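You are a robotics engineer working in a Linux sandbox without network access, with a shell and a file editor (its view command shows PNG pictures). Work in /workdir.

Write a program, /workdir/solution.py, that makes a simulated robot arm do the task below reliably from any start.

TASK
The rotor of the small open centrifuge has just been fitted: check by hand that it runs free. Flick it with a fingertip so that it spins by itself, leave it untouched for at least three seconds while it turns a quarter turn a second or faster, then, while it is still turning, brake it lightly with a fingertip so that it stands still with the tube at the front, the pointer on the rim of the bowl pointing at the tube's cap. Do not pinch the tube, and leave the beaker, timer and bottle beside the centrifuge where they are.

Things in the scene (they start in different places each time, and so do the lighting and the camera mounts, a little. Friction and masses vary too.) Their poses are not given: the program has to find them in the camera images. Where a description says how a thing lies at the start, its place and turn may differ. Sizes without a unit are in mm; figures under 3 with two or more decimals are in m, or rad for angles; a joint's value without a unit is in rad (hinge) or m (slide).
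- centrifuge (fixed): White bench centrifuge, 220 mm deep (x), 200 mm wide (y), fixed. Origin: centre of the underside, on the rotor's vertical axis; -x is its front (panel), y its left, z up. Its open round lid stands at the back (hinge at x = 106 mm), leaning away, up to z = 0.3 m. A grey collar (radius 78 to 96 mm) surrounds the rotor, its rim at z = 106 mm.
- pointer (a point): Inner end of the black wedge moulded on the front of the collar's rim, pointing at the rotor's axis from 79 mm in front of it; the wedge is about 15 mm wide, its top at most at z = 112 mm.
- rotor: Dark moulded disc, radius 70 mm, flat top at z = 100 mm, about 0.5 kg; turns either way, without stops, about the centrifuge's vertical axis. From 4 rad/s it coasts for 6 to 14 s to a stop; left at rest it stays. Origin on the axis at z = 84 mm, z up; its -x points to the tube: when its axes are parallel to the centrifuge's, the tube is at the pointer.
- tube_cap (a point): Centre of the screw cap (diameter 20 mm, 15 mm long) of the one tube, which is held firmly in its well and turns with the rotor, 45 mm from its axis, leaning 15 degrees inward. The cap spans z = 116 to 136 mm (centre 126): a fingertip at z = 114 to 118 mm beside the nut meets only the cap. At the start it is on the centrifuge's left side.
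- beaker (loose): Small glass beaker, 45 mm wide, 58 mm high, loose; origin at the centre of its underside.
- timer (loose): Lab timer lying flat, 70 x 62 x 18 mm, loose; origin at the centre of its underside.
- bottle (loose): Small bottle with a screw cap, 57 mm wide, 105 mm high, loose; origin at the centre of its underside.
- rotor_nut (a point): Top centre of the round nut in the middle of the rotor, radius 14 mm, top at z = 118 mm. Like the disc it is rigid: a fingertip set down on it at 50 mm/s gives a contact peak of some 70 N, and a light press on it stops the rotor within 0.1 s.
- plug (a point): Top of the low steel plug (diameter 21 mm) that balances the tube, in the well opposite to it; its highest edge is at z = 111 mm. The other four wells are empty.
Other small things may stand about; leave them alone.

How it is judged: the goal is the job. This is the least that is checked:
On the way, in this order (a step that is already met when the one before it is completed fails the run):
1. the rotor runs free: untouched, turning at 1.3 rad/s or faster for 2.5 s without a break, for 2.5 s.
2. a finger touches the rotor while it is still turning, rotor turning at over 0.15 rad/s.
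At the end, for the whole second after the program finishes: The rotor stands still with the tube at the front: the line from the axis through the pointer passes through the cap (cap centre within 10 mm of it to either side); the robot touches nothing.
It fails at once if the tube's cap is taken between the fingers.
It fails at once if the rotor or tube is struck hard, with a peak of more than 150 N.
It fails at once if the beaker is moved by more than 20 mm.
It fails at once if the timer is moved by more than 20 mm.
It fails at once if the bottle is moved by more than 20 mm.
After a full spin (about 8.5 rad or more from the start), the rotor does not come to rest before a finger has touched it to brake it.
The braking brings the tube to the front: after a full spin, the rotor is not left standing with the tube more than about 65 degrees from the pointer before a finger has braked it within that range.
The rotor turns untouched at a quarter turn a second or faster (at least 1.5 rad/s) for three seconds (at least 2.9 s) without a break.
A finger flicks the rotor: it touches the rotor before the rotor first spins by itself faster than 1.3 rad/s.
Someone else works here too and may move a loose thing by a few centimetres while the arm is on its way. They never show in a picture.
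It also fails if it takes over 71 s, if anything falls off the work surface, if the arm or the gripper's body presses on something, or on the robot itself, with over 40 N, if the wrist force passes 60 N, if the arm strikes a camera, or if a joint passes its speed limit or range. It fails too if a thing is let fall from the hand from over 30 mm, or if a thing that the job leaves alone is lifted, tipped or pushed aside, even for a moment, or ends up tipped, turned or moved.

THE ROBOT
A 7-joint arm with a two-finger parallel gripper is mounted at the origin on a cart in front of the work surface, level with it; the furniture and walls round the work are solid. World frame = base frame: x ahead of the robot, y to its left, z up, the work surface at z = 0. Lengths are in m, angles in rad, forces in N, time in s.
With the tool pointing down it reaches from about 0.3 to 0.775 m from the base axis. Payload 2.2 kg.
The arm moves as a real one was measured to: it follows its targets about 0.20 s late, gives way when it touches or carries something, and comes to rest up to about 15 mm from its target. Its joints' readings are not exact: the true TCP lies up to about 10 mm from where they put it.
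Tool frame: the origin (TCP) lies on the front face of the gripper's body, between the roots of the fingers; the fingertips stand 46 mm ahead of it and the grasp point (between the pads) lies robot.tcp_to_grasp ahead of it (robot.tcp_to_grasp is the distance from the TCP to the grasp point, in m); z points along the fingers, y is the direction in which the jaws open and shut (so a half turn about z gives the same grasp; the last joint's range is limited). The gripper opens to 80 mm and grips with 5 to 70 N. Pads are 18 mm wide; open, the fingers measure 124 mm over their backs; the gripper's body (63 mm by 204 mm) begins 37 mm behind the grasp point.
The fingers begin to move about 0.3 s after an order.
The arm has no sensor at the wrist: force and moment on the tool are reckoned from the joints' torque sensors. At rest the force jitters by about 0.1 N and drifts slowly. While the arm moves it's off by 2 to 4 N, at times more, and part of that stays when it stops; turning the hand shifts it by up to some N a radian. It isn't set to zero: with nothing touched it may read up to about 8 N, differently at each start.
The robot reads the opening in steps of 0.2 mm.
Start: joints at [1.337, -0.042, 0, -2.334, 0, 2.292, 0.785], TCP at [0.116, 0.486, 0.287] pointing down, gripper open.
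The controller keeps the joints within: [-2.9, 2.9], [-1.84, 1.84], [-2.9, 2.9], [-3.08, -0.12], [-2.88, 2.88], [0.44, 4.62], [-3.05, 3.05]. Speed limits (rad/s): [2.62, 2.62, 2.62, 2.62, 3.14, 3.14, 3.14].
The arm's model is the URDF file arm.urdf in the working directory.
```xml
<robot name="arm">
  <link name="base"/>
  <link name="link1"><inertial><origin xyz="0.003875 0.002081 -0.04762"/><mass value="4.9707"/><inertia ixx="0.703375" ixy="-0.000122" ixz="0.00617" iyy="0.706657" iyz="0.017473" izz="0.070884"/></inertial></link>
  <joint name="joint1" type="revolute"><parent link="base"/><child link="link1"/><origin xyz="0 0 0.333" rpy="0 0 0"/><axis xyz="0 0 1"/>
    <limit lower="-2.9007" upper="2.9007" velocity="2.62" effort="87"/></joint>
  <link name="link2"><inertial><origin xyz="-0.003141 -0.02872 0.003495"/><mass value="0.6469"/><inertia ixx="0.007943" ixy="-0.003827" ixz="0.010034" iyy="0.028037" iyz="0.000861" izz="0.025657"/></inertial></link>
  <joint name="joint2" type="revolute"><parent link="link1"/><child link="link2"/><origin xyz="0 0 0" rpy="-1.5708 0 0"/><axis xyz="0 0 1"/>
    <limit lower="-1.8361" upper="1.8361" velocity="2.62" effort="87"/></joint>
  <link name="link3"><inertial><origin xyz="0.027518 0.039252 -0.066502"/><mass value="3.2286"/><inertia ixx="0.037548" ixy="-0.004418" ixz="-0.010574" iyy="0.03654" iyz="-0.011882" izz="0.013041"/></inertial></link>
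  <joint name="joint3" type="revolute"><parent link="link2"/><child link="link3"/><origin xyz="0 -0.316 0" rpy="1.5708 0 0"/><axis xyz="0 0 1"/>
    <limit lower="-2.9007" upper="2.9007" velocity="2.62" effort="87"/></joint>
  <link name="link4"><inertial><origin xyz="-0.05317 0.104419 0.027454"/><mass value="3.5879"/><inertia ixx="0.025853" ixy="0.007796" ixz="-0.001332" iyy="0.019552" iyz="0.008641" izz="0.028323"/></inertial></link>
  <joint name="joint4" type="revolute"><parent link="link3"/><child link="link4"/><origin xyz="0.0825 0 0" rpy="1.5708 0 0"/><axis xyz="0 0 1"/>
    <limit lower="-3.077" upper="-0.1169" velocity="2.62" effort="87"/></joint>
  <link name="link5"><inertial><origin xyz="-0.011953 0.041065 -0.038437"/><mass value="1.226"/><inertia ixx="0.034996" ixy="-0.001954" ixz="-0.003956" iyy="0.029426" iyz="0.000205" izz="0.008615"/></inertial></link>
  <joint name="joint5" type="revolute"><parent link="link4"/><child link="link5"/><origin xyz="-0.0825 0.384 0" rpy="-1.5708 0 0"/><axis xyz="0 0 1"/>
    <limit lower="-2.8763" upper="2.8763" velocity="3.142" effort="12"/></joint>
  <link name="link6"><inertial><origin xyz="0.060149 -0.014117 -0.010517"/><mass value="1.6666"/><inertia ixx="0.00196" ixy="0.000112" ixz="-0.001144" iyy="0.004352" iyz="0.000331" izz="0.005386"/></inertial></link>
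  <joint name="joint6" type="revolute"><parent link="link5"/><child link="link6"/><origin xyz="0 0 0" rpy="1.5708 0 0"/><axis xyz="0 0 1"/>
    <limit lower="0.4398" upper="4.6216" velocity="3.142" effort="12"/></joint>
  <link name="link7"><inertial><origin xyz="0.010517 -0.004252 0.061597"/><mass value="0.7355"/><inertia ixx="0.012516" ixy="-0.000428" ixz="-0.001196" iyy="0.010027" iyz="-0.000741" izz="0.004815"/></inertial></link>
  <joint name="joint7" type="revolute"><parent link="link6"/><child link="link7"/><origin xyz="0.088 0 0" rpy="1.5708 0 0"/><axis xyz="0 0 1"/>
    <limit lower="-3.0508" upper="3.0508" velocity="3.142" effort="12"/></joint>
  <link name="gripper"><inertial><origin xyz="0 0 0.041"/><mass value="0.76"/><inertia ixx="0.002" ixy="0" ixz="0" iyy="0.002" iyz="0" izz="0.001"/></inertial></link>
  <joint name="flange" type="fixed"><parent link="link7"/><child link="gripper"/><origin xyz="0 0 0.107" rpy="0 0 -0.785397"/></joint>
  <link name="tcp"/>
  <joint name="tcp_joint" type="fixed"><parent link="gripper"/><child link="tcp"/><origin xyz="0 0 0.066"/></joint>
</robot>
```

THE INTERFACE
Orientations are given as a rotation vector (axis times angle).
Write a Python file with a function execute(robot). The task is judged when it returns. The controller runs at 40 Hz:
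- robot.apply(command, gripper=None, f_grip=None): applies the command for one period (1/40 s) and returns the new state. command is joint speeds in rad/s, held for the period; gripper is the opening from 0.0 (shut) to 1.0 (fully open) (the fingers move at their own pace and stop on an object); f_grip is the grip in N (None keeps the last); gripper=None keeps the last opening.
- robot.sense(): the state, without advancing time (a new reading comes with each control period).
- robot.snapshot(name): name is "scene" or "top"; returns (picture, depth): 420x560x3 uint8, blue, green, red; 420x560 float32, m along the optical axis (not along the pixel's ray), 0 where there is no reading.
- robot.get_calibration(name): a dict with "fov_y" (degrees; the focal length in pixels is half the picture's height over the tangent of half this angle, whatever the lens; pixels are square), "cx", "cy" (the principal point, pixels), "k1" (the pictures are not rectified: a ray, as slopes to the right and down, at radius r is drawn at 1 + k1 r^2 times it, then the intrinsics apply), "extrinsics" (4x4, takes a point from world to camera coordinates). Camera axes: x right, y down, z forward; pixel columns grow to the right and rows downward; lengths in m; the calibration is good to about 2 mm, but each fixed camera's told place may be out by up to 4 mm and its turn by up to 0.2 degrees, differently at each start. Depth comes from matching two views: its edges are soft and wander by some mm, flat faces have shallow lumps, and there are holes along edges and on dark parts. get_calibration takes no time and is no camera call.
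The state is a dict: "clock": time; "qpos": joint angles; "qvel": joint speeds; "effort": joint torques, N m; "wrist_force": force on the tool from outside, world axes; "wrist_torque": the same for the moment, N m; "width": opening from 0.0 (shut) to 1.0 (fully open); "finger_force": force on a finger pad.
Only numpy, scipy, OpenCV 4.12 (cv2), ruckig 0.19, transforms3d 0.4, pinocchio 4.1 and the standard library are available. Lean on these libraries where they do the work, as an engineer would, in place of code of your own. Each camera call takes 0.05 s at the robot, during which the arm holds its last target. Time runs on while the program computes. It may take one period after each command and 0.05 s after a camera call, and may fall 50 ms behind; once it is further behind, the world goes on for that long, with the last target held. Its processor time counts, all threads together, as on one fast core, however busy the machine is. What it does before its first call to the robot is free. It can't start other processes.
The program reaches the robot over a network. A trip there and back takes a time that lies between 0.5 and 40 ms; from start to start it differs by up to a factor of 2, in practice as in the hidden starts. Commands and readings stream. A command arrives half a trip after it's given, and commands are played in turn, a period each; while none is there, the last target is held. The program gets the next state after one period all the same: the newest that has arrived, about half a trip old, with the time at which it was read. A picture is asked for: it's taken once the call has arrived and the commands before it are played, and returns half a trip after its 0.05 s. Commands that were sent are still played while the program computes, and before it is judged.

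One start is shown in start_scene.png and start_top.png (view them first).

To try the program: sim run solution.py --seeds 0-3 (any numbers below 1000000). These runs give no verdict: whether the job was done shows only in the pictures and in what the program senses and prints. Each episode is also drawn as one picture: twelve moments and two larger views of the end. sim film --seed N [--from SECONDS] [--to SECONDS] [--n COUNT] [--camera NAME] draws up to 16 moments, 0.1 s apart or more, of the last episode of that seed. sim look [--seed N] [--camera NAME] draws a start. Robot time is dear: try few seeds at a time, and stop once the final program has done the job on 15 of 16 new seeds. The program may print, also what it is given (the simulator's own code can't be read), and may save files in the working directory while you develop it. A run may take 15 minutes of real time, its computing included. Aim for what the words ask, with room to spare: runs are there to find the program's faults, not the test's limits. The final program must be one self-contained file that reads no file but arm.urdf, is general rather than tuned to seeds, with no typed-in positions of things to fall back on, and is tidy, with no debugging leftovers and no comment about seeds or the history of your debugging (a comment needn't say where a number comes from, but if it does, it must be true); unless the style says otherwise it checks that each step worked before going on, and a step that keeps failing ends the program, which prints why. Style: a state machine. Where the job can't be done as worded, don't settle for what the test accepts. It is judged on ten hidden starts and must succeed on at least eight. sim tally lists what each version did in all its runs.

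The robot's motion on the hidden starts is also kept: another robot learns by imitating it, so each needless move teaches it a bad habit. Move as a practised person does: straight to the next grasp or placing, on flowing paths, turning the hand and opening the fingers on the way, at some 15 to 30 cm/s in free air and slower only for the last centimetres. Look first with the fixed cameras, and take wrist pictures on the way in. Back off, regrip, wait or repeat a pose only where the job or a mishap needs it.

View /workdir/start_scene.png

View /workdir/start_top.png

```bash
cd /workdir; ls -la; sim --help; nproc; python -V
```

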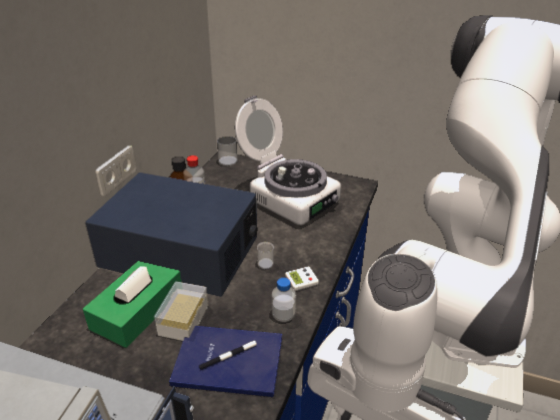

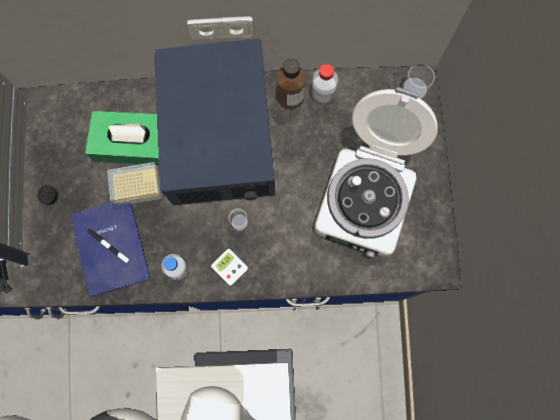

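```text
total 540
drwxr-xr-x  3 agent agent   4096 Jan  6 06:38 .
drwxr-xr-x 23 root  root    4096 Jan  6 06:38 ..
-rw-r--r--  1 agent agent   3567 Jan  1  1970 arm.urdf
drwxr-xr-x  2 agent agent   4096 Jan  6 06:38 pics
-rw-r--r--  1 agent agent 269457 Jan  1  1970 start_scene.png
-rw-r--r--  1 agent agent 263320 Jan  1  1970 start_top.png
usage: sim [-h] {run,look,film,tally} ...

positional arguments:
  {run,look,film,tally}

options:
  -h, --help            show this help message and exit
4
Python 3.13.15
```

```bash
cd /workdir; for c in run look film tally; do sim $c --help; done; ls pics; cat > probe.py <<'E'
import numpy as np, pickle, time
def execute(robot):
    d={}
    for n in ("scene","top"):
        d[n]=(robot.snapshot(n),robot.get_calibration(n))
        print(n,d[n][1])
    print(robot.sense(), robot.tcp_to_grasp, [a for a in dir(robot) if not a.startswith('_')])
    d['more']=[robot.snapshot('top') for i in range(3)]
    print(robot.sense())
    pickle.dump(d,open('start_%d.pkl'%(time.time()*1000%1e8),'wb'))
E
sim run probe.py --seeds 0-5; ls . pics
```

```text
usage: sim run [-h] [--seeds SEEDS] [--film] program

positional arguments:
  program

options:
  -h, --help     show this help message and exit
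  --seeds SEEDS
  --film
usage: sim look [-h] [--seed SEED] [--camera CAMERA]

options:
  -h, --help       show this help message and exit
  --seed SEED
  --camera CAMERA
usage: sim film [-h] [--seed SEED] [--from START] [--to STOP] [--n N]
                [--camera CAMERA]

options:
  -h, --help       show this help message and exit
  --seed SEED
  --from START
  --to STOP
  --n N
  --camera CAMERA
usage: sim tally [-h] [program]

positional arguments:
  program

options:
  -h, --help  show this help message and exit
seed 0: ran (1.68 s)
  peaks (forces smoothed over 0.04 s; joint_speed as a share of its limit): {'wrist_N': 0.03, 'joint_speed': 0.0}
  printed:
    scene {'fov_y': 44.85856832362712, 'cx': 278.6729525146841, 'cy': 206.8883875802229, 'k1': -0.04658519306906872, 'extrinsics': array([[-0.94450763, -0.32783518, -0.02072286,  0.3896882 ],
           [-0.16573932,  0.53006872, -0.83159944,  0.25732111],
           [ 0.2836121 , -0.78201742, -0.55498913,  1.14284953],
           [ 0.        ,  0.        ,  0.        ,  1.        ]])}
    top {'fov_y': 39.91553886741905, 'cx': 282.56879596851905, 'cy': 213.9732443192828, 'k1': -0.19277700721182617, 'extrinsics': array([[-2.95451175e-03, -9.99994919e-01,  1.19690877e-03,
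            -1.58242199e-01],
           [-9.77866156e-01,  2.63871947e-03, -2.09214765e-01,
             5.18543777e-01],
           [ 2.09210544e-01, -1.78854406e-03, -9.77868984e-01,
             1.30441578e+00],
           [ 0.00000000e+00,  0.00000000e+00,  0.00000000e+00,
             1.00000000e+00]])}
    {'clock': 0.1417, 'qpos': array([ 1.33690052e+00, -4.09981053e-02, -1.04532775e-04, -2.33370277e+00,
           -2.08585115e-06,  2.29231490e+00,  7.85400474e-01]), 'qvel': array([ 0.00023995, -0.00017007,  0.00057257,  0.00040721,  0.00026744,
           -0.00063901,  0.00034047]), 'effort': array([  0.68041327, -27.7171437 ,   0.62831597,  20.88772126,
             0.64790463,   2.00891495,  -0.11021405]), 'wrist_force': array([ 1.5662851 ,  1.47135465, -2.30513244]), 'wrist_torque': array([ 0.19711371, -0.35659637, -0.0899336 ]), 'finger_force': 0.0, 'width': 0.9997267080745342} 0.0374 ['Unreachable', 'apply', 'get_calibration', 'sense', 'snapshot', 'tcp_to_grasp']
    {'clock': 0.375, 'qpos': array([ 1.33689735e+00, -4.09970878e-02, -1.08017947e-04, -2.33370147e+00,
           -3.41843759e-07,  2.29231643e+00,  7.85402998e-01]), 'qvel': array([-6.36294075e-04, -4.33159706e-04,  8.94439740e-05,  1.77842527e-03,
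            5.71804455e-04, -3.03285351e-05, -6.64095770e-04]), 'effort': array([  0.6733509 , -27.72655804,   0.61492221,  20.91385622,
             0.64090487,   2.01772939,  -0.10201119]), 'wrist_force': array([ 1.44568639,  1.36958483, -2.23949618]), 'wrist_torque': array([ 0.18542874, -0.34625582, -0.09019461]), 'finger_force': 0.0, 'width': 0.9997267080745342}
seed 1: ran (1.65 s)
  peaks (forces smoothed over 0.04 s; joint_speed as a share of its limit): {'wrist_N': 0.03, 'joint_speed': 0.0}
  printed:
    scene {'fov_y': 44.85856832362712, 'cx': 278.6729525146841, 'cy': 206.8883875802229, 'k1': -0.04658519306906872, 'extrinsics': array([[-0.93104052, -0.36489941, -0.00346141,  0.42730725],
           [-0.20164696,  0.5223615 , -0.82853905,  0.26221753],
           [ 0.30414152, -0.77070545, -0.55992058,  1.14691379],
           [ 0.        ,  0.        ,  0.        ,  1.        ]])}
    top {'fov_y': 39.91553886741905, 'cx': 282.56879596851905, 'cy': 213.9732443192828, 'k1': -0.19277700721182617, 'extrinsics': array([[-0.01906703, -0.99980796,  0.00452714, -0.17044442],
           [-0.9825473 ,  0.0178995 , -0.18514967,  0.49060569],
           [ 0.18503308, -0.00797838, -0.98269991,  1.31242637],
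           [ 0.        ,  0.        ,  0.        ,  1.        ]])}
    {'clock': 0.1333, 'qpos': array([ 1.33689927e+00, -4.09980043e-02, -1.08236835e-04, -2.33370189e+00,
           -4.77559474e-07,  2.29232116e+00,  7.85399263e-01]), 'qvel': array([ 3.04573644e-04,  5.18657091e-04, -9.06756104e-04,  6.10457632e-04,
            9.21294965e-05,  8.79378758e-05,  5.60497909e-04]), 'effort': array([  0.30046166, -27.18726431,   0.27216092,  21.75940581,
             0.41025428,   2.68074512,  -0.09513108]), 'wrist_force': array([-0.16821038, -2.34229834, -0.68588962]), 'wrist_torque': array([-0.10938406,  0.03117773, -0.09142284]), 'finger_force': 0.0, 'width': 0.9997267080745342} 0.0374 ['Unreachable', 'apply', 'get_calibration', 'sense', 'snapshot', 'tcp_to_grasp']
    {'clock': 0.3417, 'qpos': array([ 1.33689975e+00, -4.09953445e-02, -1.10344015e-04, -2.33370381e+00,
            2.16361361e-06,  2.29231710e+00,  7.85400709e-01]), 'qvel': array([ 0.00027819,  0.00104298,  0.00067412,  0.00044585, -0.00014895,
            0.00043318, -0.00064482]), 'effort': array([  0.29161588, -27.17919192,   0.25692654,  21.73730709,
             0.41549667,   2.67793598,  -0.10719606]), 'wrist_force': array([-0.08892979, -2.42292361, -0.53956588]), 'wrist_torque': array([-0.10331909,  0.03170136, -0.08972493]), 'finger_force': 0.0, 'width': 0.9997267080745342}
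seed 2: ran (1.68 s)
  peaks (forces smoothed over 0.04 s; joint_speed as a share of its limit): {'wrist_N': 0.03, 'joint_speed': 0.0}
  printed:
    scene {'fov_y': 44.85856832362712, 'cx': 278.6729525146841, 'cy': 206.8883875802229, 'k1': -0.04658519306906872, 'extrinsics': array([[-0.93348267, -0.35861049,  0.00293517,  0.39124029],
           [-0.2034356 ,  0.52277824, -0.82783867,  0.27275238],
           [ 0.29533719, -0.77337017, -0.56095857,  1.144935  ],
           [ 0.        ,  0.        ,  0.        ,  1.        ]])}
    top {'fov_y': 39.91553886741905, 'cx': 282.56879596851905, 'cy': 213.9732443192828, 'k1': -0.19277700721182617, 'extrinsics': array([[-0.02415878, -0.99968141, -0.00731012, -0.15961585],
           [-0.97884019,  0.0251401 , -0.20307599,  0.50613494],
           [ 0.20319507,  0.00224937, -0.97913569,  1.33418261],
           [ 0.        ,  0.        ,  0.        ,  1.        ]])}
    {'clock': 0.1417, 'qpos': array([ 1.33689735e+00, -4.09986221e-02, -1.07429362e-04, -2.33370269e+00,
           -4.03139848e-06,  2.29232232e+00,  7.85399552e-01]), 'qvel': array([-0.00057378, -0.0009253 , -0.00028585, -0.00097269,  0.00049099,
            0.00013862,  0.00039301]), 'effort': array([-3.85542561e-02, -2.79039023e+01, -4.51601293e-02,  2.16766359e+01,
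            3.16105295e-01,  2.44442928e+00, -2.02380673e-02]), 'wrist_force': array([-0.1200985 , -0.085421  , -2.27162377]), 'wrist_torque': array([ 0.05942662,  0.15408349, -0.0139516 ]), 'finger_force': 0.0, 'width': 0.9997267080745342} 0.0374 ['Unreachable', 'apply', 'get_calibration', 'sense', 'snapshot', 'tcp_to_grasp']
    {'clock': 0.375, 'qpos': array([ 1.33689565e+00, -4.09961826e-02, -1.06836533e-04, -2.33369869e+00,
           -1.12663532e-06,  2.29231637e+00,  7.85402878e-01]), 'qvel': array([ 0.00066547,  0.00063375, -0.00041229,  0.00103042, -0.00197091,
            0.00124659,  0.00058849]), 'effort': array([-1.23797339e-02, -2.79031092e+01, -3.60910121e-02,  2.16785904e+01,
            3.19796544e-01,  2.45406503e+00, -2.04089460e-02]), 'wrist_force': array([-0.02427819, -0.06058304, -2.32032095]), 'wrist_torque': array([ 0.07263488,  0.15820394, -0.01377322]), 'finger_force': 0.0, 'width': 0.9997267080745342}
seed 3: ran (1.64 s)
  peaks (forces smoothed over 0.04 s; joint_speed as a share of its limit): {'wrist_N': 0.03, 'joint_speed': 0.0}
  printed:
    scene {'fov_y': 44.85856832362712, 'cx': 278.6729525146841, 'cy': 206.8883875802229, 'k1': -0.04658519306906872, 'extrinsics': array([[-0.9298257 , -0.36754235,  0.01835155,  0.39778954],
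           [-0.21925254,  0.5132448 , -0.82976388,  0.28375583],
           [ 0.29555453, -0.77555941, -0.5578128 ,  1.15249533],
           [ 0.        ,  0.        ,  0.        ,  1.        ]])}
    top {'fov_y': 39.91553886741905, 'cx': 282.56879596851905, 'cy': 213.9732443192828, 'k1': -0.19277700721182617, 'extrinsics': array([[-0.01235224, -0.99990351, -0.00635594, -0.16399016],
           [-0.98132921,  0.01334243, -0.19187225,  0.50314817],
           [ 0.19193854,  0.00386722, -0.98139933,  1.3325909 ],
           [ 0.        ,  0.        ,  0.        ,  1.        ]])}
    {'clock': 0.125, 'qpos': array([ 1.33690239e+00, -4.09981088e-02, -1.05631576e-04, -2.33370291e+00,
            1.07947167e-06,  2.29231608e+00,  7.85400638e-01]), 'qvel': array([ 0.00042268,  0.00091988,  0.00153278, -0.00034746, -0.00042892,
           -0.0003711 , -0.00057288]), 'effort': array([  0.43404989, -26.03114192,   0.40902926,  19.7228112 ,
             0.51697484,   1.9470439 ,  -0.03701459]), 'wrist_force': array([0.95359435, 0.63978641, 1.30225828]), 'wrist_torque': array([ 0.08848616, -0.0904903 , -0.02467491]), 'finger_force': 0.0, 'width': 0.9997267080745342} 0.0374 ['Unreachable', 'apply', 'get_calibration', 'sense', 'snapshot', 'tcp_to_grasp']
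    {'clock': 0.3333, 'qpos': array([ 1.33690022e+00, -4.09960141e-02, -1.06923523e-04, -2.33369893e+00,
           -2.57130116e-07,  2.29231801e+00,  7.85396747e-01]), 'qvel': array([-0.00042638,  0.00072359,  0.00028415, -0.00075427, -0.00069366,
            0.00036049,  0.00077806]), 'effort': array([  0.43334574, -26.00102249,   0.38888659,  19.70140578,
             0.5183778 ,   1.93858797,  -0.03374715]), 'wrist_force': array([0.93837747, 0.68998844, 1.42788479]), 'wrist_torque': array([ 0.090692  , -0.08164711, -0.0192182 ]), 'finger_force': 0.0, 'width': 0.9997267080745342}
seed 4: ran (1.64 s)
  peaks (forces smoothed over 0.04 s; joint_speed as a share of its limit): {'wrist_N': 0.03, 'joint_speed': 0.0}
  printed:
    scene {'fov_y': 44.85856832362712, 'cx': 278.6729525146841, 'cy': 206.8883875802229, 'k1': -0.04658519306906872, 'extrinsics': array([[-0.93341201, -0.35875365,  0.00615061,  0.41117539],
           [-0.20699892,  0.52441383, -0.82591863,  0.27275428],
           [ 0.29307586, -0.77219554, -0.56375578,  1.16724086],
           [ 0.        ,  0.        ,  0.        ,  1.        ]])}
    top {'fov_y': 39.91553886741905, 'cx': 282.56879596851905, 'cy': 213.9732443192828, 'k1': -0.19277700721182617, 'extrinsics': array([[-0.07102222, -0.99745762, -0.00584275, -0.14485219],
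           [-0.9749493 ,  0.07065497, -0.21090695,  0.53460154],
           [ 0.21078357, -0.00928269, -0.97748868,  1.29607169],
           [ 0.        ,  0.        ,  0.        ,  1.        ]])}
    {'clock': 0.125, 'qpos': array([ 1.33689839e+00, -4.09978658e-02, -1.06594506e-04, -2.33369901e+00,
           -1.24480647e-06,  2.29231725e+00,  7.85398275e-01]), 'qvel': array([-0.00025803,  0.00046534, -0.00113328,  0.00045377, -0.00133839,
            0.00042536, -0.00040324]), 'effort': array([ -1.22005191, -27.2970555 ,  -1.22636565,  21.63522216,
            -0.06275816,   2.69465223,  -0.20741961]), 'wrist_force': array([-3.07719878, -0.79024681, -0.60450491]), 'wrist_torque': array([-0.09854456,  0.49552048, -0.19016061]), 'finger_force': 0.0, 'width': 0.9997267080745342} 0.0374 ['Unreachable', 'apply', 'get_calibration', 'sense', 'snapshot', 'tcp_to_grasp']
    {'clock': 0.3333, 'qpos': array([ 1.33689538e+00, -4.09991679e-02, -1.05721931e-04, -2.33369826e+00,
           -5.64178246e-07,  2.29231631e+00,  7.85398194e-01]), 'qvel': array([ 5.41627880e-04,  2.45027068e-04,  6.07369599e-04, -1.00014168e-03,
           -1.80556451e-04, -2.68617025e-05, -1.86359128e-04]), 'effort': array([ -1.22393246, -27.28047304,  -1.23196407,  21.62645404,
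            -0.06302317,   2.69673551,  -0.20982237]), 'wrist_force': array([-3.13063579, -0.95296088, -0.57563711]), 'wrist_torque': array([-0.10472663,  0.49073606, -0.2020676 ]), 'finger_force': 0.0, 'width': 0.9997267080745342}
seed 5: ran (1.67 s)
  peaks (forces smoothed over 0.04 s; joint_speed as a share of its limit): {'wrist_N': 0.03, 'joint_speed': 0.0}
  printed:
    scene {'fov_y': 44.85856832362712, 'cx': 278.6729525146841, 'cy': 206.8883875802229, 'k1': -0.04658519306906872, 'extrinsics': array([[-0.93098851, -0.36487474, -0.01126171,  0.42839141],
           [-0.187766  ,  0.50509058, -0.84239387,  0.28013268],
           [ 0.31305643, -0.78214445, -0.5387446 ,  1.14641557],
           [ 0.        ,  0.        ,  0.        ,  1.        ]])}
    top {'fov_y': 39.91553886741905, 'cx': 282.56879596851905, 'cy': 213.9732443192828, 'k1': -0.19277700721182617, 'extrinsics': array([[-0.03521174, -0.99937337, -0.0036061 , -0.15704568],
           [-0.97584656,  0.0351608 , -0.21560895,  0.51600391],
           [ 0.21560063, -0.00407296, -0.97647313,  1.32879446],
           [ 0.        ,  0.        ,  0.        ,  1.        ]])}
    {'clock': 0.1417, 'qpos': array([ 1.33689759e+00, -4.09980587e-02, -1.04729046e-04, -2.33369977e+00,
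           -3.59833576e-06,  2.29231669e+00,  7.85400017e-01]), 'qvel': array([-9.06653747e-04, -6.42396951e-04,  4.43063451e-04, -1.61492209e-04,
           -9.77204675e-04, -8.93981096e-05,  9.81173259e-04]), 'effort': array([ -0.20659529, -27.43254802,  -0.2361361 ,  21.73455664,
             0.72042757,   2.86115824,   0.25470993]), 'wrist_force': array([-0.21945207, -1.46801685, -0.58731818]), 'wrist_torque': array([-0.40482869, -0.01800838,  0.26628319]), 'finger_force': 0.0, 'width': 0.9997267080745342} 0.0374 ['Unreachable', 'apply', 'get_calibration', 'sense', 'snapshot', 'tcp_to_grasp']
    {'clock': 0.3667, 'qpos': array([ 1.33690115e+00, -4.09976714e-02, -1.06709249e-04, -2.33370328e+00,
           -7.93228570e-07,  2.29231502e+00,  7.85398829e-01]), 'qvel': array([-5.14877044e-04, -5.43359737e-06, -5.55922728e-04,  2.35426678e-03,
            1.68483575e-04,  4.04061953e-06, -7.43684148e-04]), 'effort': array([ -0.1965587 , -27.42835021,  -0.2439963 ,  21.74065463,
             0.73680234,   2.86707367,   0.26387424]), 'wrist_force': array([-0.37507767, -1.48694015, -0.47942964]), 'wrist_torque': array([-0.4182107 , -0.01635738,  0.2705983 ]), 'finger_force': 0.0, 'width': 0.9997267080745342}
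6 run
.:
arm.urdf
pics
probe.py
start_17519001.pkl
start_17519166.pkl
start_17519178.pkl
start_17519314.pkl
start_17524959.pkl
start_17524980.pkl
start_scene.png
start_top.png

pics:
```

```bash
cd /workdir; mkdir -p dev; mv start_1*.pkl dev/; cat > dev/v.py <<'E'
import pickle,glob,cv2,numpy as np
fs=sorted(glob.glob('dev/start_*.pkl'))
im=[pickle.load(open(f,'rb')) for f in fs]
t=[d['top'][0][0] for d in im]
cv2.imwrite('dev/a.png',np.vstack([np.hstack(t[:3]),np.hstack(t[3:])]))
t=[d['scene'][0][0] for d in im]
cv2.imwrite('dev/b.png',np.vstack([np.hstack(t[:3]),np.hstack(t[3:])]))
for d in im:
  for n in ('top','scene'):
    print(np.linalg.inv(d[n][1]['extrinsics'])[:3,3])
E
python dev/v.py
```

View /workdir/dev/a.png

View /workdir/dev/b.png

```text
[ 0.2359528  -0.17584098  1.40330168]
[0.09146391 0.8943969  0.87102694]
[ 0.22046977 -0.17529035  1.40796285]
[0.08256169 0.88317245 0.86690771]
[ 0.23595113 -0.16872224  1.38132838]
[0.10189163 0.90288452 0.86091718]
[ 0.23370135 -0.15727668  1.38422415]
[0.08658575 0.88508388 0.85633261]
[ 0.21152186 -0.16967824  1.40822082]
[0.09253411 0.91147939 0.85843167]
[ 0.23773106 -0.17022514  1.37880025]
[0.09816577 0.90581275 0.88078264]
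```

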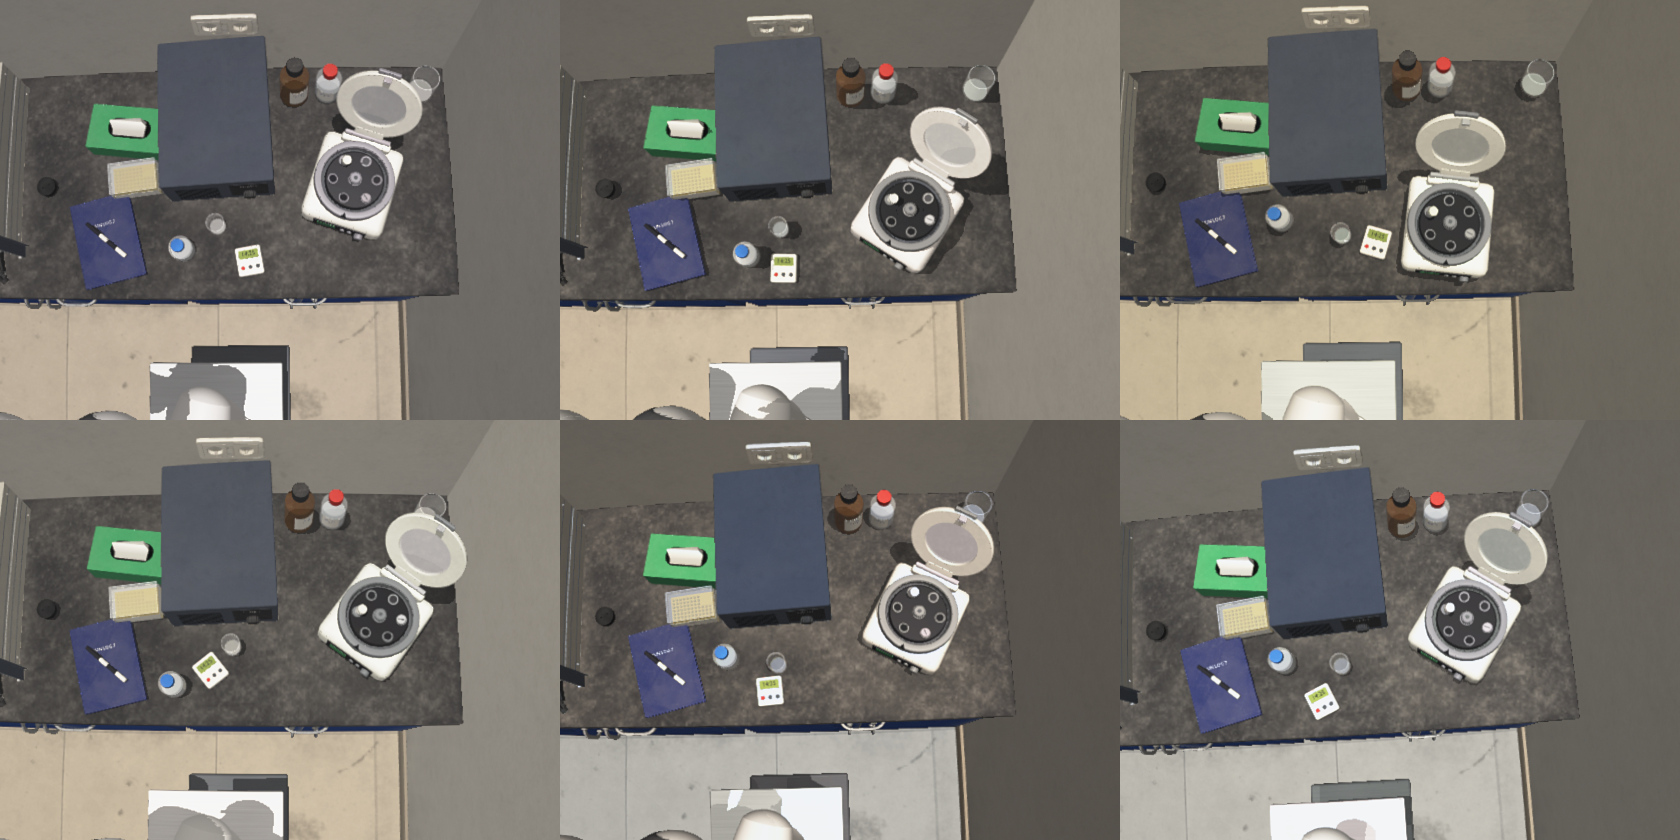

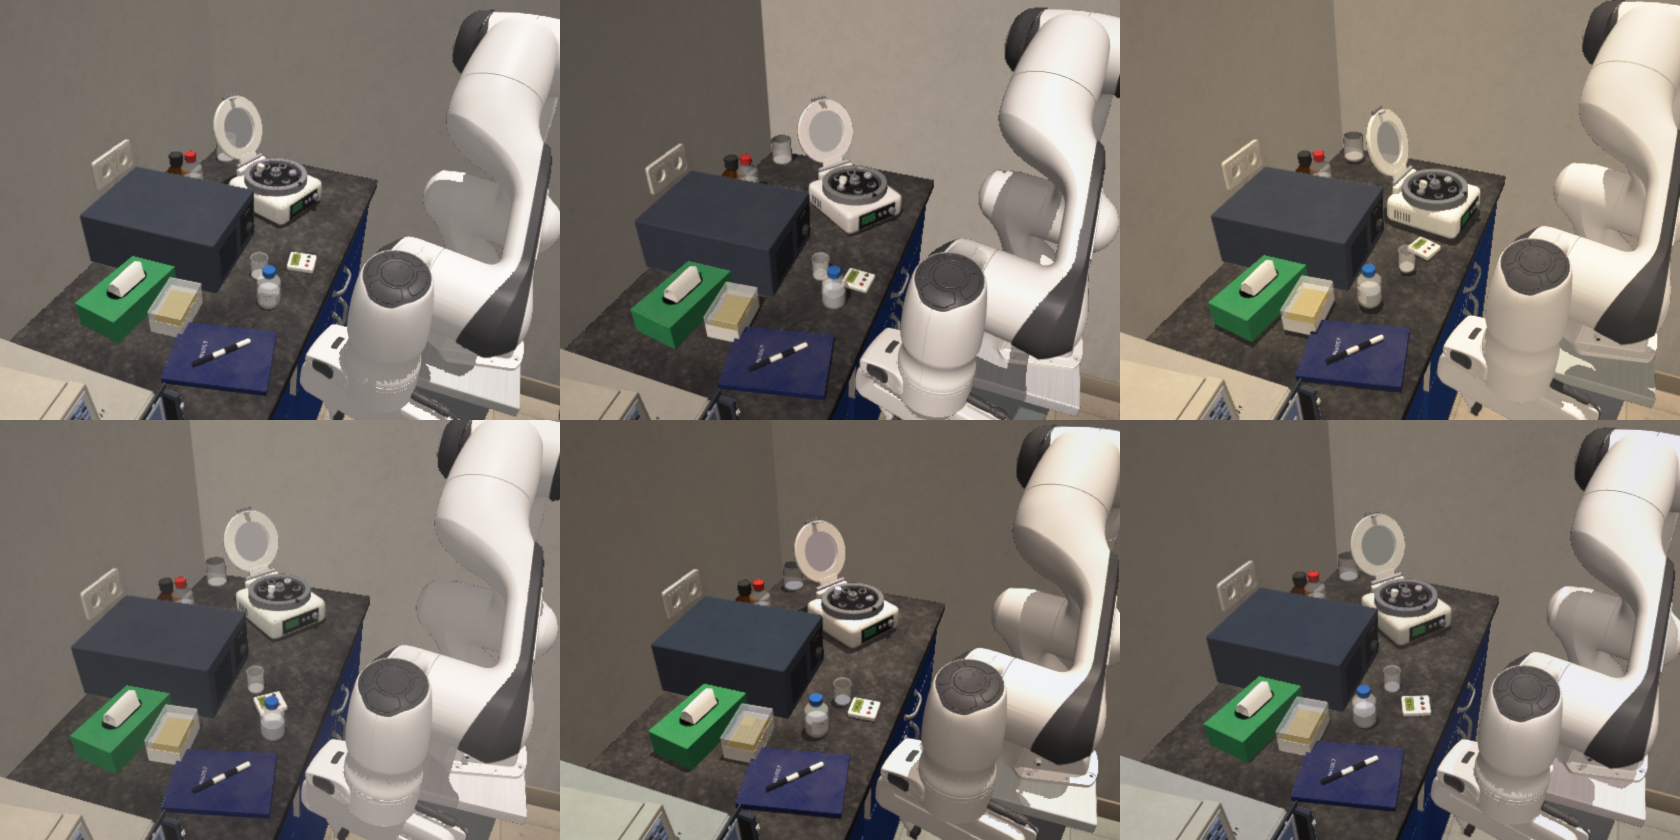

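```bash
cd /workdir; cat > dev/cam.py <<'E'
import numpy as np,cv2
class Cam:
    def __init__(s,c):
        f=210/np.tan(np.radians(c['fov_y'])/2)
        s.K=np.array([[f,0,c['cx']],[0,f,c['cy']],[0,0,1]]);s.k1=c['k1'];s.f=f
        s.E=np.array(c['extrinsics']);s.T=np.linalg.inv(s.E)
        uv=np.mgrid[:420,:560][::-1].reshape(2,-1).T.astype(float)
        r=cv2.undistortPointsIter(uv[:,None],s.K,np.array([s.k1,0,0,0]),None,None,(3,20,1e-9))[:,0]
        s.rays=np.c_[r,np.ones(len(r))].reshape(420,560,3)
    def proj(s,P):
        p=np.asarray(P)@s.E[:3,:3].T+s.E[:3,3]
        xy=p[...,:2]/p[...,2:]
        return xy*(1+s.k1*(xy**2).sum(-1,keepdims=True))*s.f+s.K[:2,2]
    def cloud(s,d):
        return (s.rays*d[...,None])@s.T[:3,:3].T+s.T[:3,3]
    def ortho(s,img,c,z,half=0.15,res=0.0006):
        g=np.arange(half,-half,-res)
        X,Y=np.meshgrid(c[0]+g,c[1]+g,indexing='ij')
        uv=s.proj(np.stack([X,Y,0*X+z],-1)).astype(np.float32)
        return cv2.remap(img,uv[...,0],uv[...,1],cv2.INTER_CUBIC if img.dtype==np.uint8 else cv2.INTER_NEAREST)
E
cat > dev/v.py <<'E'
import pickle,glob,cv2,numpy as np
from cam import *
fs=sorted(glob.glob('dev/start_*.pkl'))
rows=[]
for f in fs:
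    d=pickle.load(open(f,'rb'))
    c=Cam(d['top'][1]);img,dep=d['top'][0]
    P=c.cloud(dep)
    m=(P[...,2]>.09)&(P[...,2]<.115)&(P[...,1]<-.2)&(P[...,1]>-.6)&(P[...,0]<.62)&(P[...,0]>.3)&(dep>0)
    ce=np.median(P[m],0);print(ce)
    z=np.clip(P[...,2]*(dep>0)/.16*255,0,255).astype(np.uint8)
    zc=cv2.applyColorMap(z,cv2.COLORMAP_JET)
    s=Cam(d['scene'][1]);u,v=s.proj(ce).astype(int)
    cr=cv2.resize(d['scene'][0][0][v-50:v+50,u-50:u+50],(500,500),interpolation=cv2.INTER_CUBIC)
    rows.append(np.vstack([c.ortho(img,ce,.106)[:500,:500],c.ortho(zc,ce,.106)[:500,:500],cr]))
cv2.imwrite('dev/a.png',np.hstack(rows[:4]))
z=np.clip(P[...,2]*(dep>0)/.4*255,0,255).astype(np.uint8)
cv2.imwrite('dev/b.png',cv2.applyColorMap(z,cv2.COLORMAP_JET))
print(np.abs(d['more'][0][0].astype(float)-img).mean(),np.median(np.abs(d['more'][0][1]-dep)))
for (u,v) in [(200,100),(30,150),(500,100),(520,300),(300,10),(10,260)]: print(P[v,u])
E
python dev/v.py
```

View /workdir/dev/a.png

View /workdir/dev/b.png

```text
[ 0.55596723 -0.33768731  0.09692951]
[ 0.50083574 -0.33533116  0.09911063]
[ 0.45906322 -0.28727788  0.09889721]
[ 0.53941436 -0.38540846  0.10098867]
[ 0.53907673 -0.35579869  0.10215186]
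[ 0.53616788 -0.33401782  0.09949211]
0.3979407596371882 0.003891945
[ 0.77982129 -0.01270074  0.15936854]
[ 7.54217861e-01  4.64945603e-01 -7.04772702e-04]
[ 0.64570661 -0.61094992  0.3802889 ]
[ 0.26800403 -0.60836458  0.33451326]
[ 0.90672691 -0.24851674  0.30479236]
[0.46447418 0.50669155 0.0103286 ]
```

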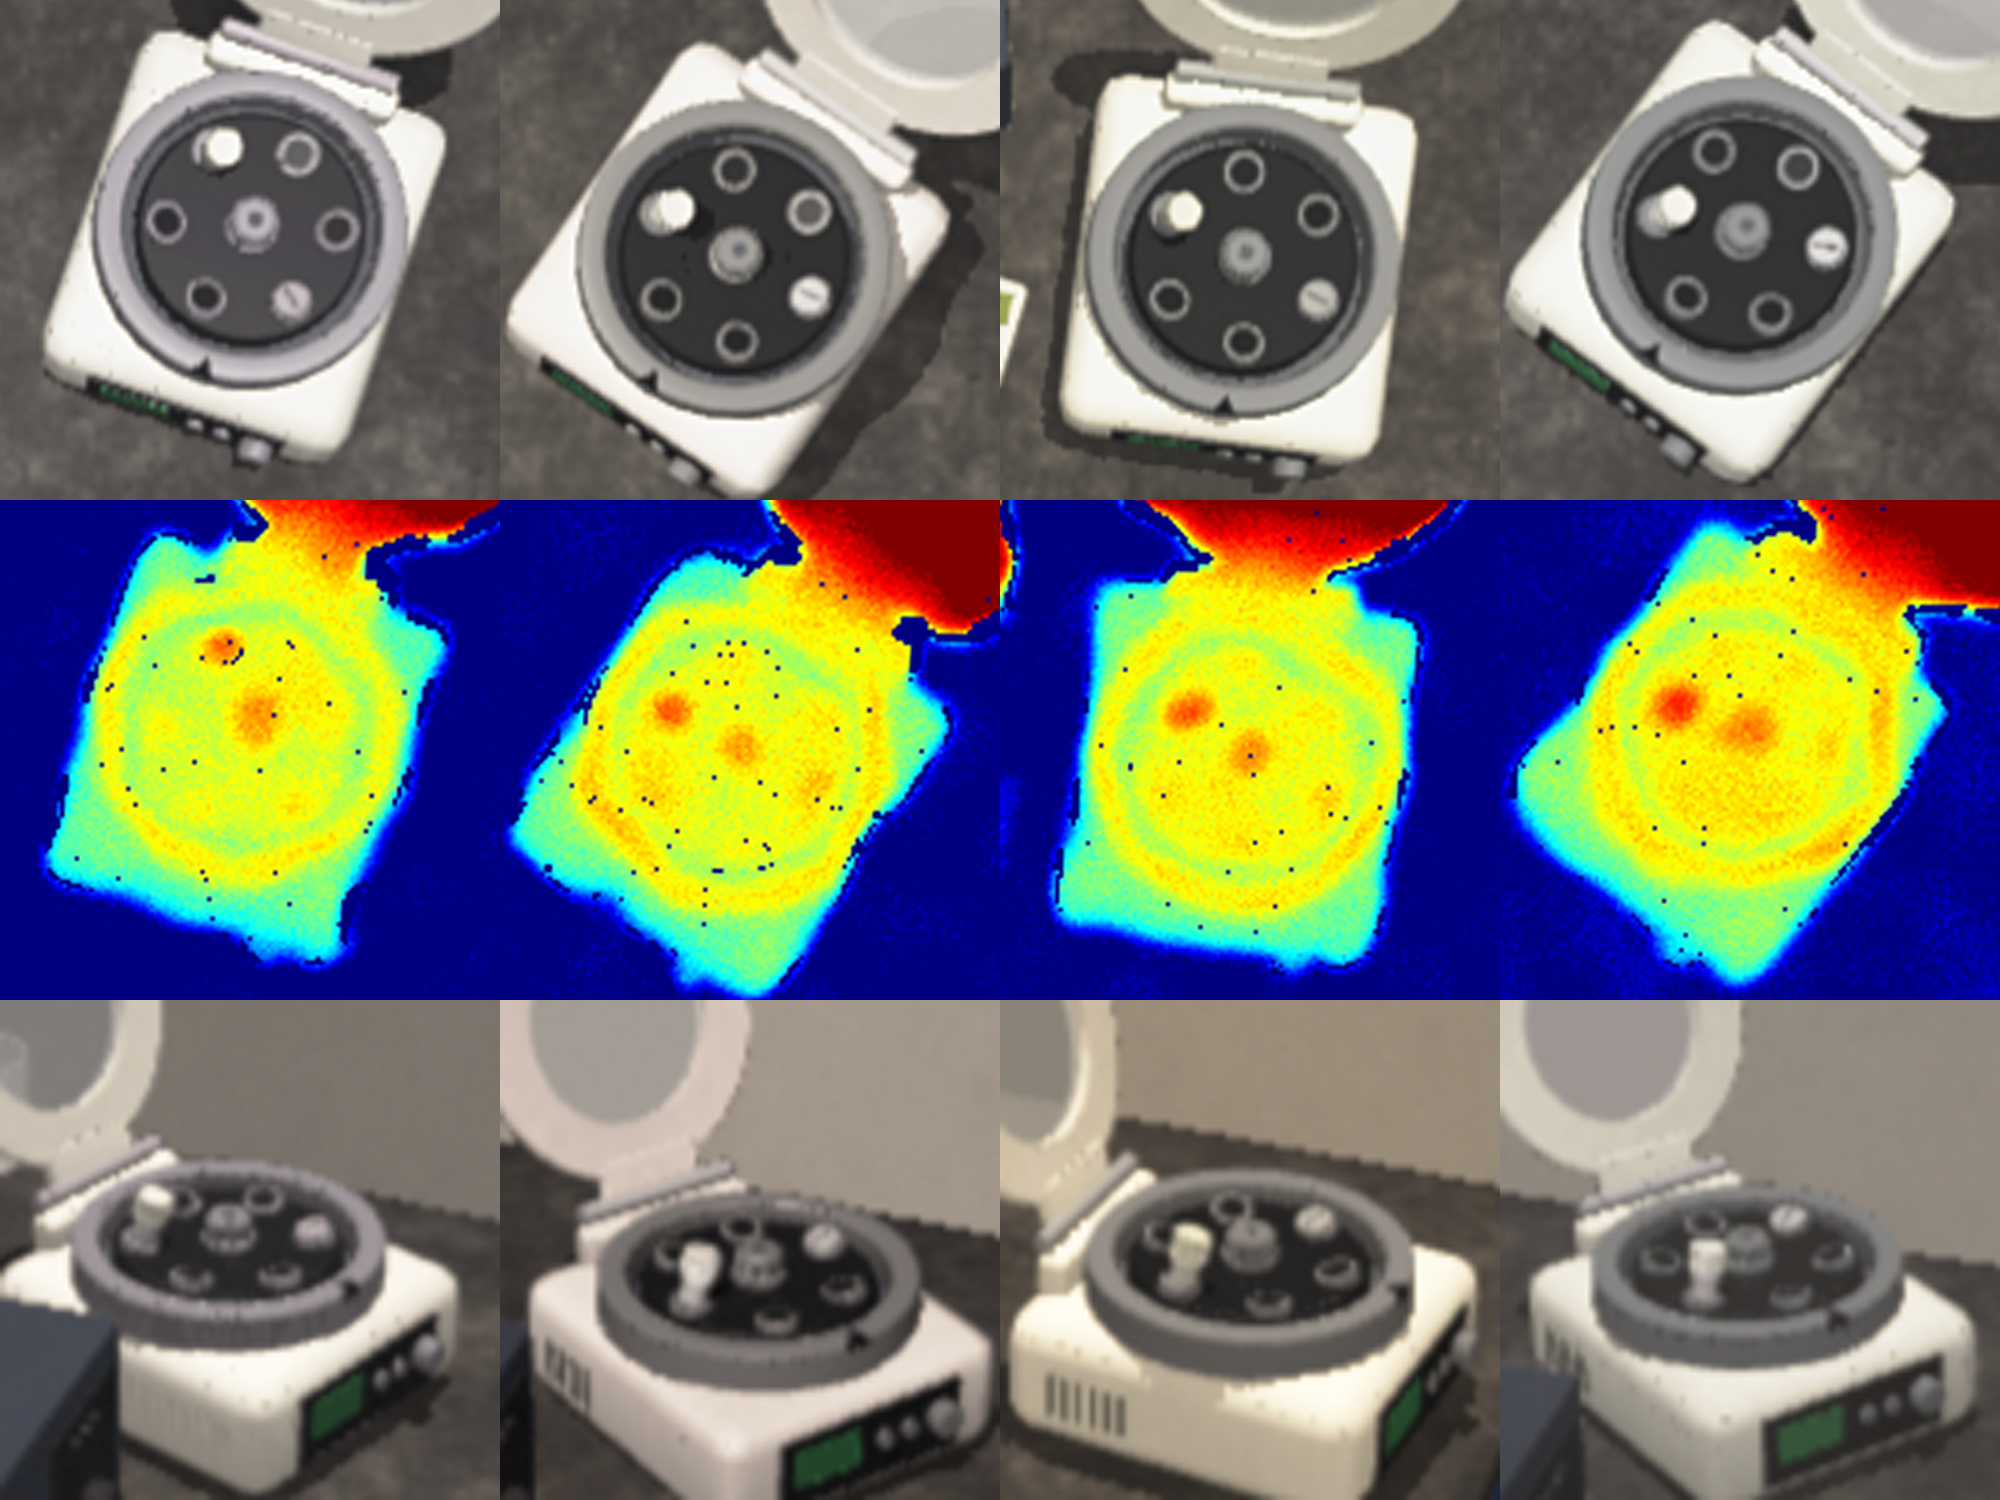

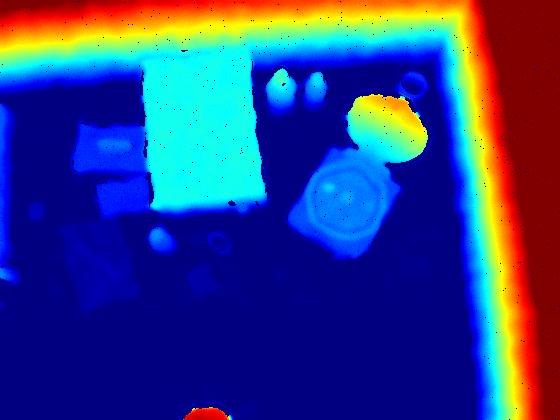

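```bash
cd /workdir; cat > probe.py <<'E'
import numpy as np, pickle, pinocchio as pin
from scipy.spatial.transform import Rotation as Ro
M=pin.buildModelFromUrdf('arm.urdf');D=M.createData();F=M.getFrameId('tcp')
def fk(q):
    pin.framesForwardKinematics(M,D,q);T=D.oMf[F];return T.translation+T.rotation[:,2]*.046,T.rotation.copy()
def ik(p,R,q):
    q=q.copy()
    for i in range(4):
        a,B=fk(q);J=pin.computeFrameJacobian(M,D,q,F,pin.LOCAL_WORLD_ALIGNED);J[:3]+=np.cross(J[3:].T,B[:,2]*.046).T
        e=np.r_[p-a,pin.log3(R@B.T)];Ji=np.linalg.pinv(J)
        n=np.zeros(7);n[2]=-.1*q[2]
        q+=Ji@e+(np.eye(7)-Ji@J)@n
    return q
def ori(yaw,tilt): return (Ro.from_euler('z',yaw)*Ro.from_euler('y',-tilt)*Ro.from_euler('x',np.pi)).as_matrix()
def execute(robot):
    log=[];pics=[]
    def snap(tag):
        for n in ('scene','top'):
            t0=robot.sense()['clock'];im=robot.snapshot(n);pics.append((tag,n,im,robot.sense(),t0))
    snap('start')
    S=dict(q=robot.sense()['qpos'].copy());p,R=fk(S['q']);S['x']=np.r_[p,1.337,0]
    def go(x,T,hold=0.8):
        x0=S['x'];x=np.array(x);n=int(T*40)
        for i in range(n+int(hold*40)):
            s=min(1,(i+1)/n);s=s**3*(10-15*s+6*s*s);y=x0+(x-x0)*s
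            q=ik(y[:3],ori(*y[3:]),S['q']);st=robot.apply((q-S['q'])*40,gripper=0.0,f_grip=20);S['q']=q;log.append((q,st))
        S['x']=x
    c=np.array([.5,-.335]);yaw=-.58;ex=np.array([np.cos(yaw),np.sin(yaw)]);ey=np.array([-ex[1],ex[0]])
    P=lambda a,b,z,t=0:[*(c+a*ex+b*ey),z,yaw,t]
    go(P(0,.045,.22),4.5);snap('a')
    go(P(.02,.045,.16),1);snap('b')
    go(P(-.08,.045,.16),.6);snap('c')
    go(P(-.045,.03,.16),1);snap('d')
    go(P(-.045,-.02,.16),.6);snap('e')
    go(P(-.045,-.02,.15),.5)
    go(P(-.045,0.0,.16,.45),1.5);snap('f')
    go(P(-.045,0.0,.16,.8),1.5);snap('g')
    go(P(-.045,-.05,.16,.8),.6);snap('h')
    pickle.dump((log,pics,{n:robot.get_calibration(n) for n in ('scene','top')}),open('dev/p1.pkl','wb'))
E
sim run probe.py --seeds 1; ls pics
cat > dev/v.py <<'E'
import pickle,cv2,numpy as np,sys
sys.path.insert(0,'.')
from cam import *
from probe import fk
log,pics,cal=pickle.load(open('dev/p1.pkl','rb'))
C={n:Cam(cal[n]) for n in cal};rows={'scene':[],'top':[]}
for tag,n,(im,d),st,t0 in pics:
    print(tag,n,t0,st['clock'],st['qpos'].round(2))
    if tag not in 'befg':continue
    p,R=fk(st['qpos']);u,v=C[n].proj(p);u0,v0=int(u)-62,int(v)-70
    cr=cv2.resize(im[v0:v0+125,u0:u0+125],None,fx=4,fy=4,interpolation=cv2.INTER_CUBIC)
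    cv2.circle(cr,(int((u-u0+.5)*4),int((v-v0+.5)*4)),2,(0,0,255),-1);rows[n].append(cr)
cv2.imwrite('dev/a.png',np.vstack([np.hstack(rows[n]) for n in rows]))
E
python dev/v.py; python -c "import matplotlib"
```

View /workdir/dev/a.png

```text
seed 1: ran (21.64 s, 0.07 s of it while the program computed)
  peaks (forces smoothed over 0.04 s; joint_speed as a share of its limit): {'wrist_N': 1.64, 'joint_speed': 0.42}
seed 1 drawn, picture: /workdir/pics/film_7_1.png
1 run
film_7_1.png
start scene 0.0 0.0583 [ 1.34 -0.04 -0.   -2.33 -0.    2.29  0.79]
start top 0.0583 0.1333 [ 1.34 -0.04 -0.   -2.33 -0.    2.29  0.79]
a scene 5.4333 5.5 [-0.5   0.26 -0.02 -2.   -0.02  2.27  0.84]
a top 5.5 5.575 [-0.5   0.26 -0.02 -2.   -0.02  2.27  0.84]
b scene 7.375 7.4417 [-0.5   0.41 -0.02 -1.94 -0.02  2.34  0.84]
b top 7.4417 7.5167 [-0.5   0.41 -0.02 -1.94 -0.02  2.34  0.84]
c scene 8.9167 8.9833 [-0.5   0.19 -0.01 -2.28 -0.02  2.46  0.85]
c top 8.9833 9.0583 [-0.5   0.19 -0.01 -2.28 -0.02  2.46  0.85]
d scene 10.8583 10.925 [-0.53  0.24 -0.01 -2.21 -0.02  2.46  0.85]
d top 10.925 11.0 [-0.53  0.24 -0.01 -2.21 -0.02  2.46  0.85]
e scene 12.4 12.4667 [-0.62  0.24 -0.01 -2.21 -0.02  2.46  0.76]
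e top 12.4667 12.5417 [-0.62  0.24 -0.01 -2.21 -0.02  2.46  0.76]
f scene 16.1417 16.2083 [-0.59  0.22  0.   -2.47  0.03  3.12  0.75]
f top 16.2083 16.2833 [-0.59  0.22  0.   -2.47  0.03  3.12  0.75]
g scene 18.5833 18.65 [-0.61  0.32  0.02 -2.6   0.01  3.7   0.76]
g top 18.65 18.725 [-0.61  0.32  0.02 -2.6   0.01  3.7   0.76]
h scene 20.125 20.1917 [-0.76  0.32  0.   -2.6  -0.21  3.7   0.82]
h top 20.1917 20.2667 [-0.76  0.32  0.   -2.6  -0.21  3.7   0.82]
Traceback (most recent call last):
  File "<string>", line 1, in <module>
    import matplotlib
ModuleNotFoundError: No module named 'matplotlib'
```

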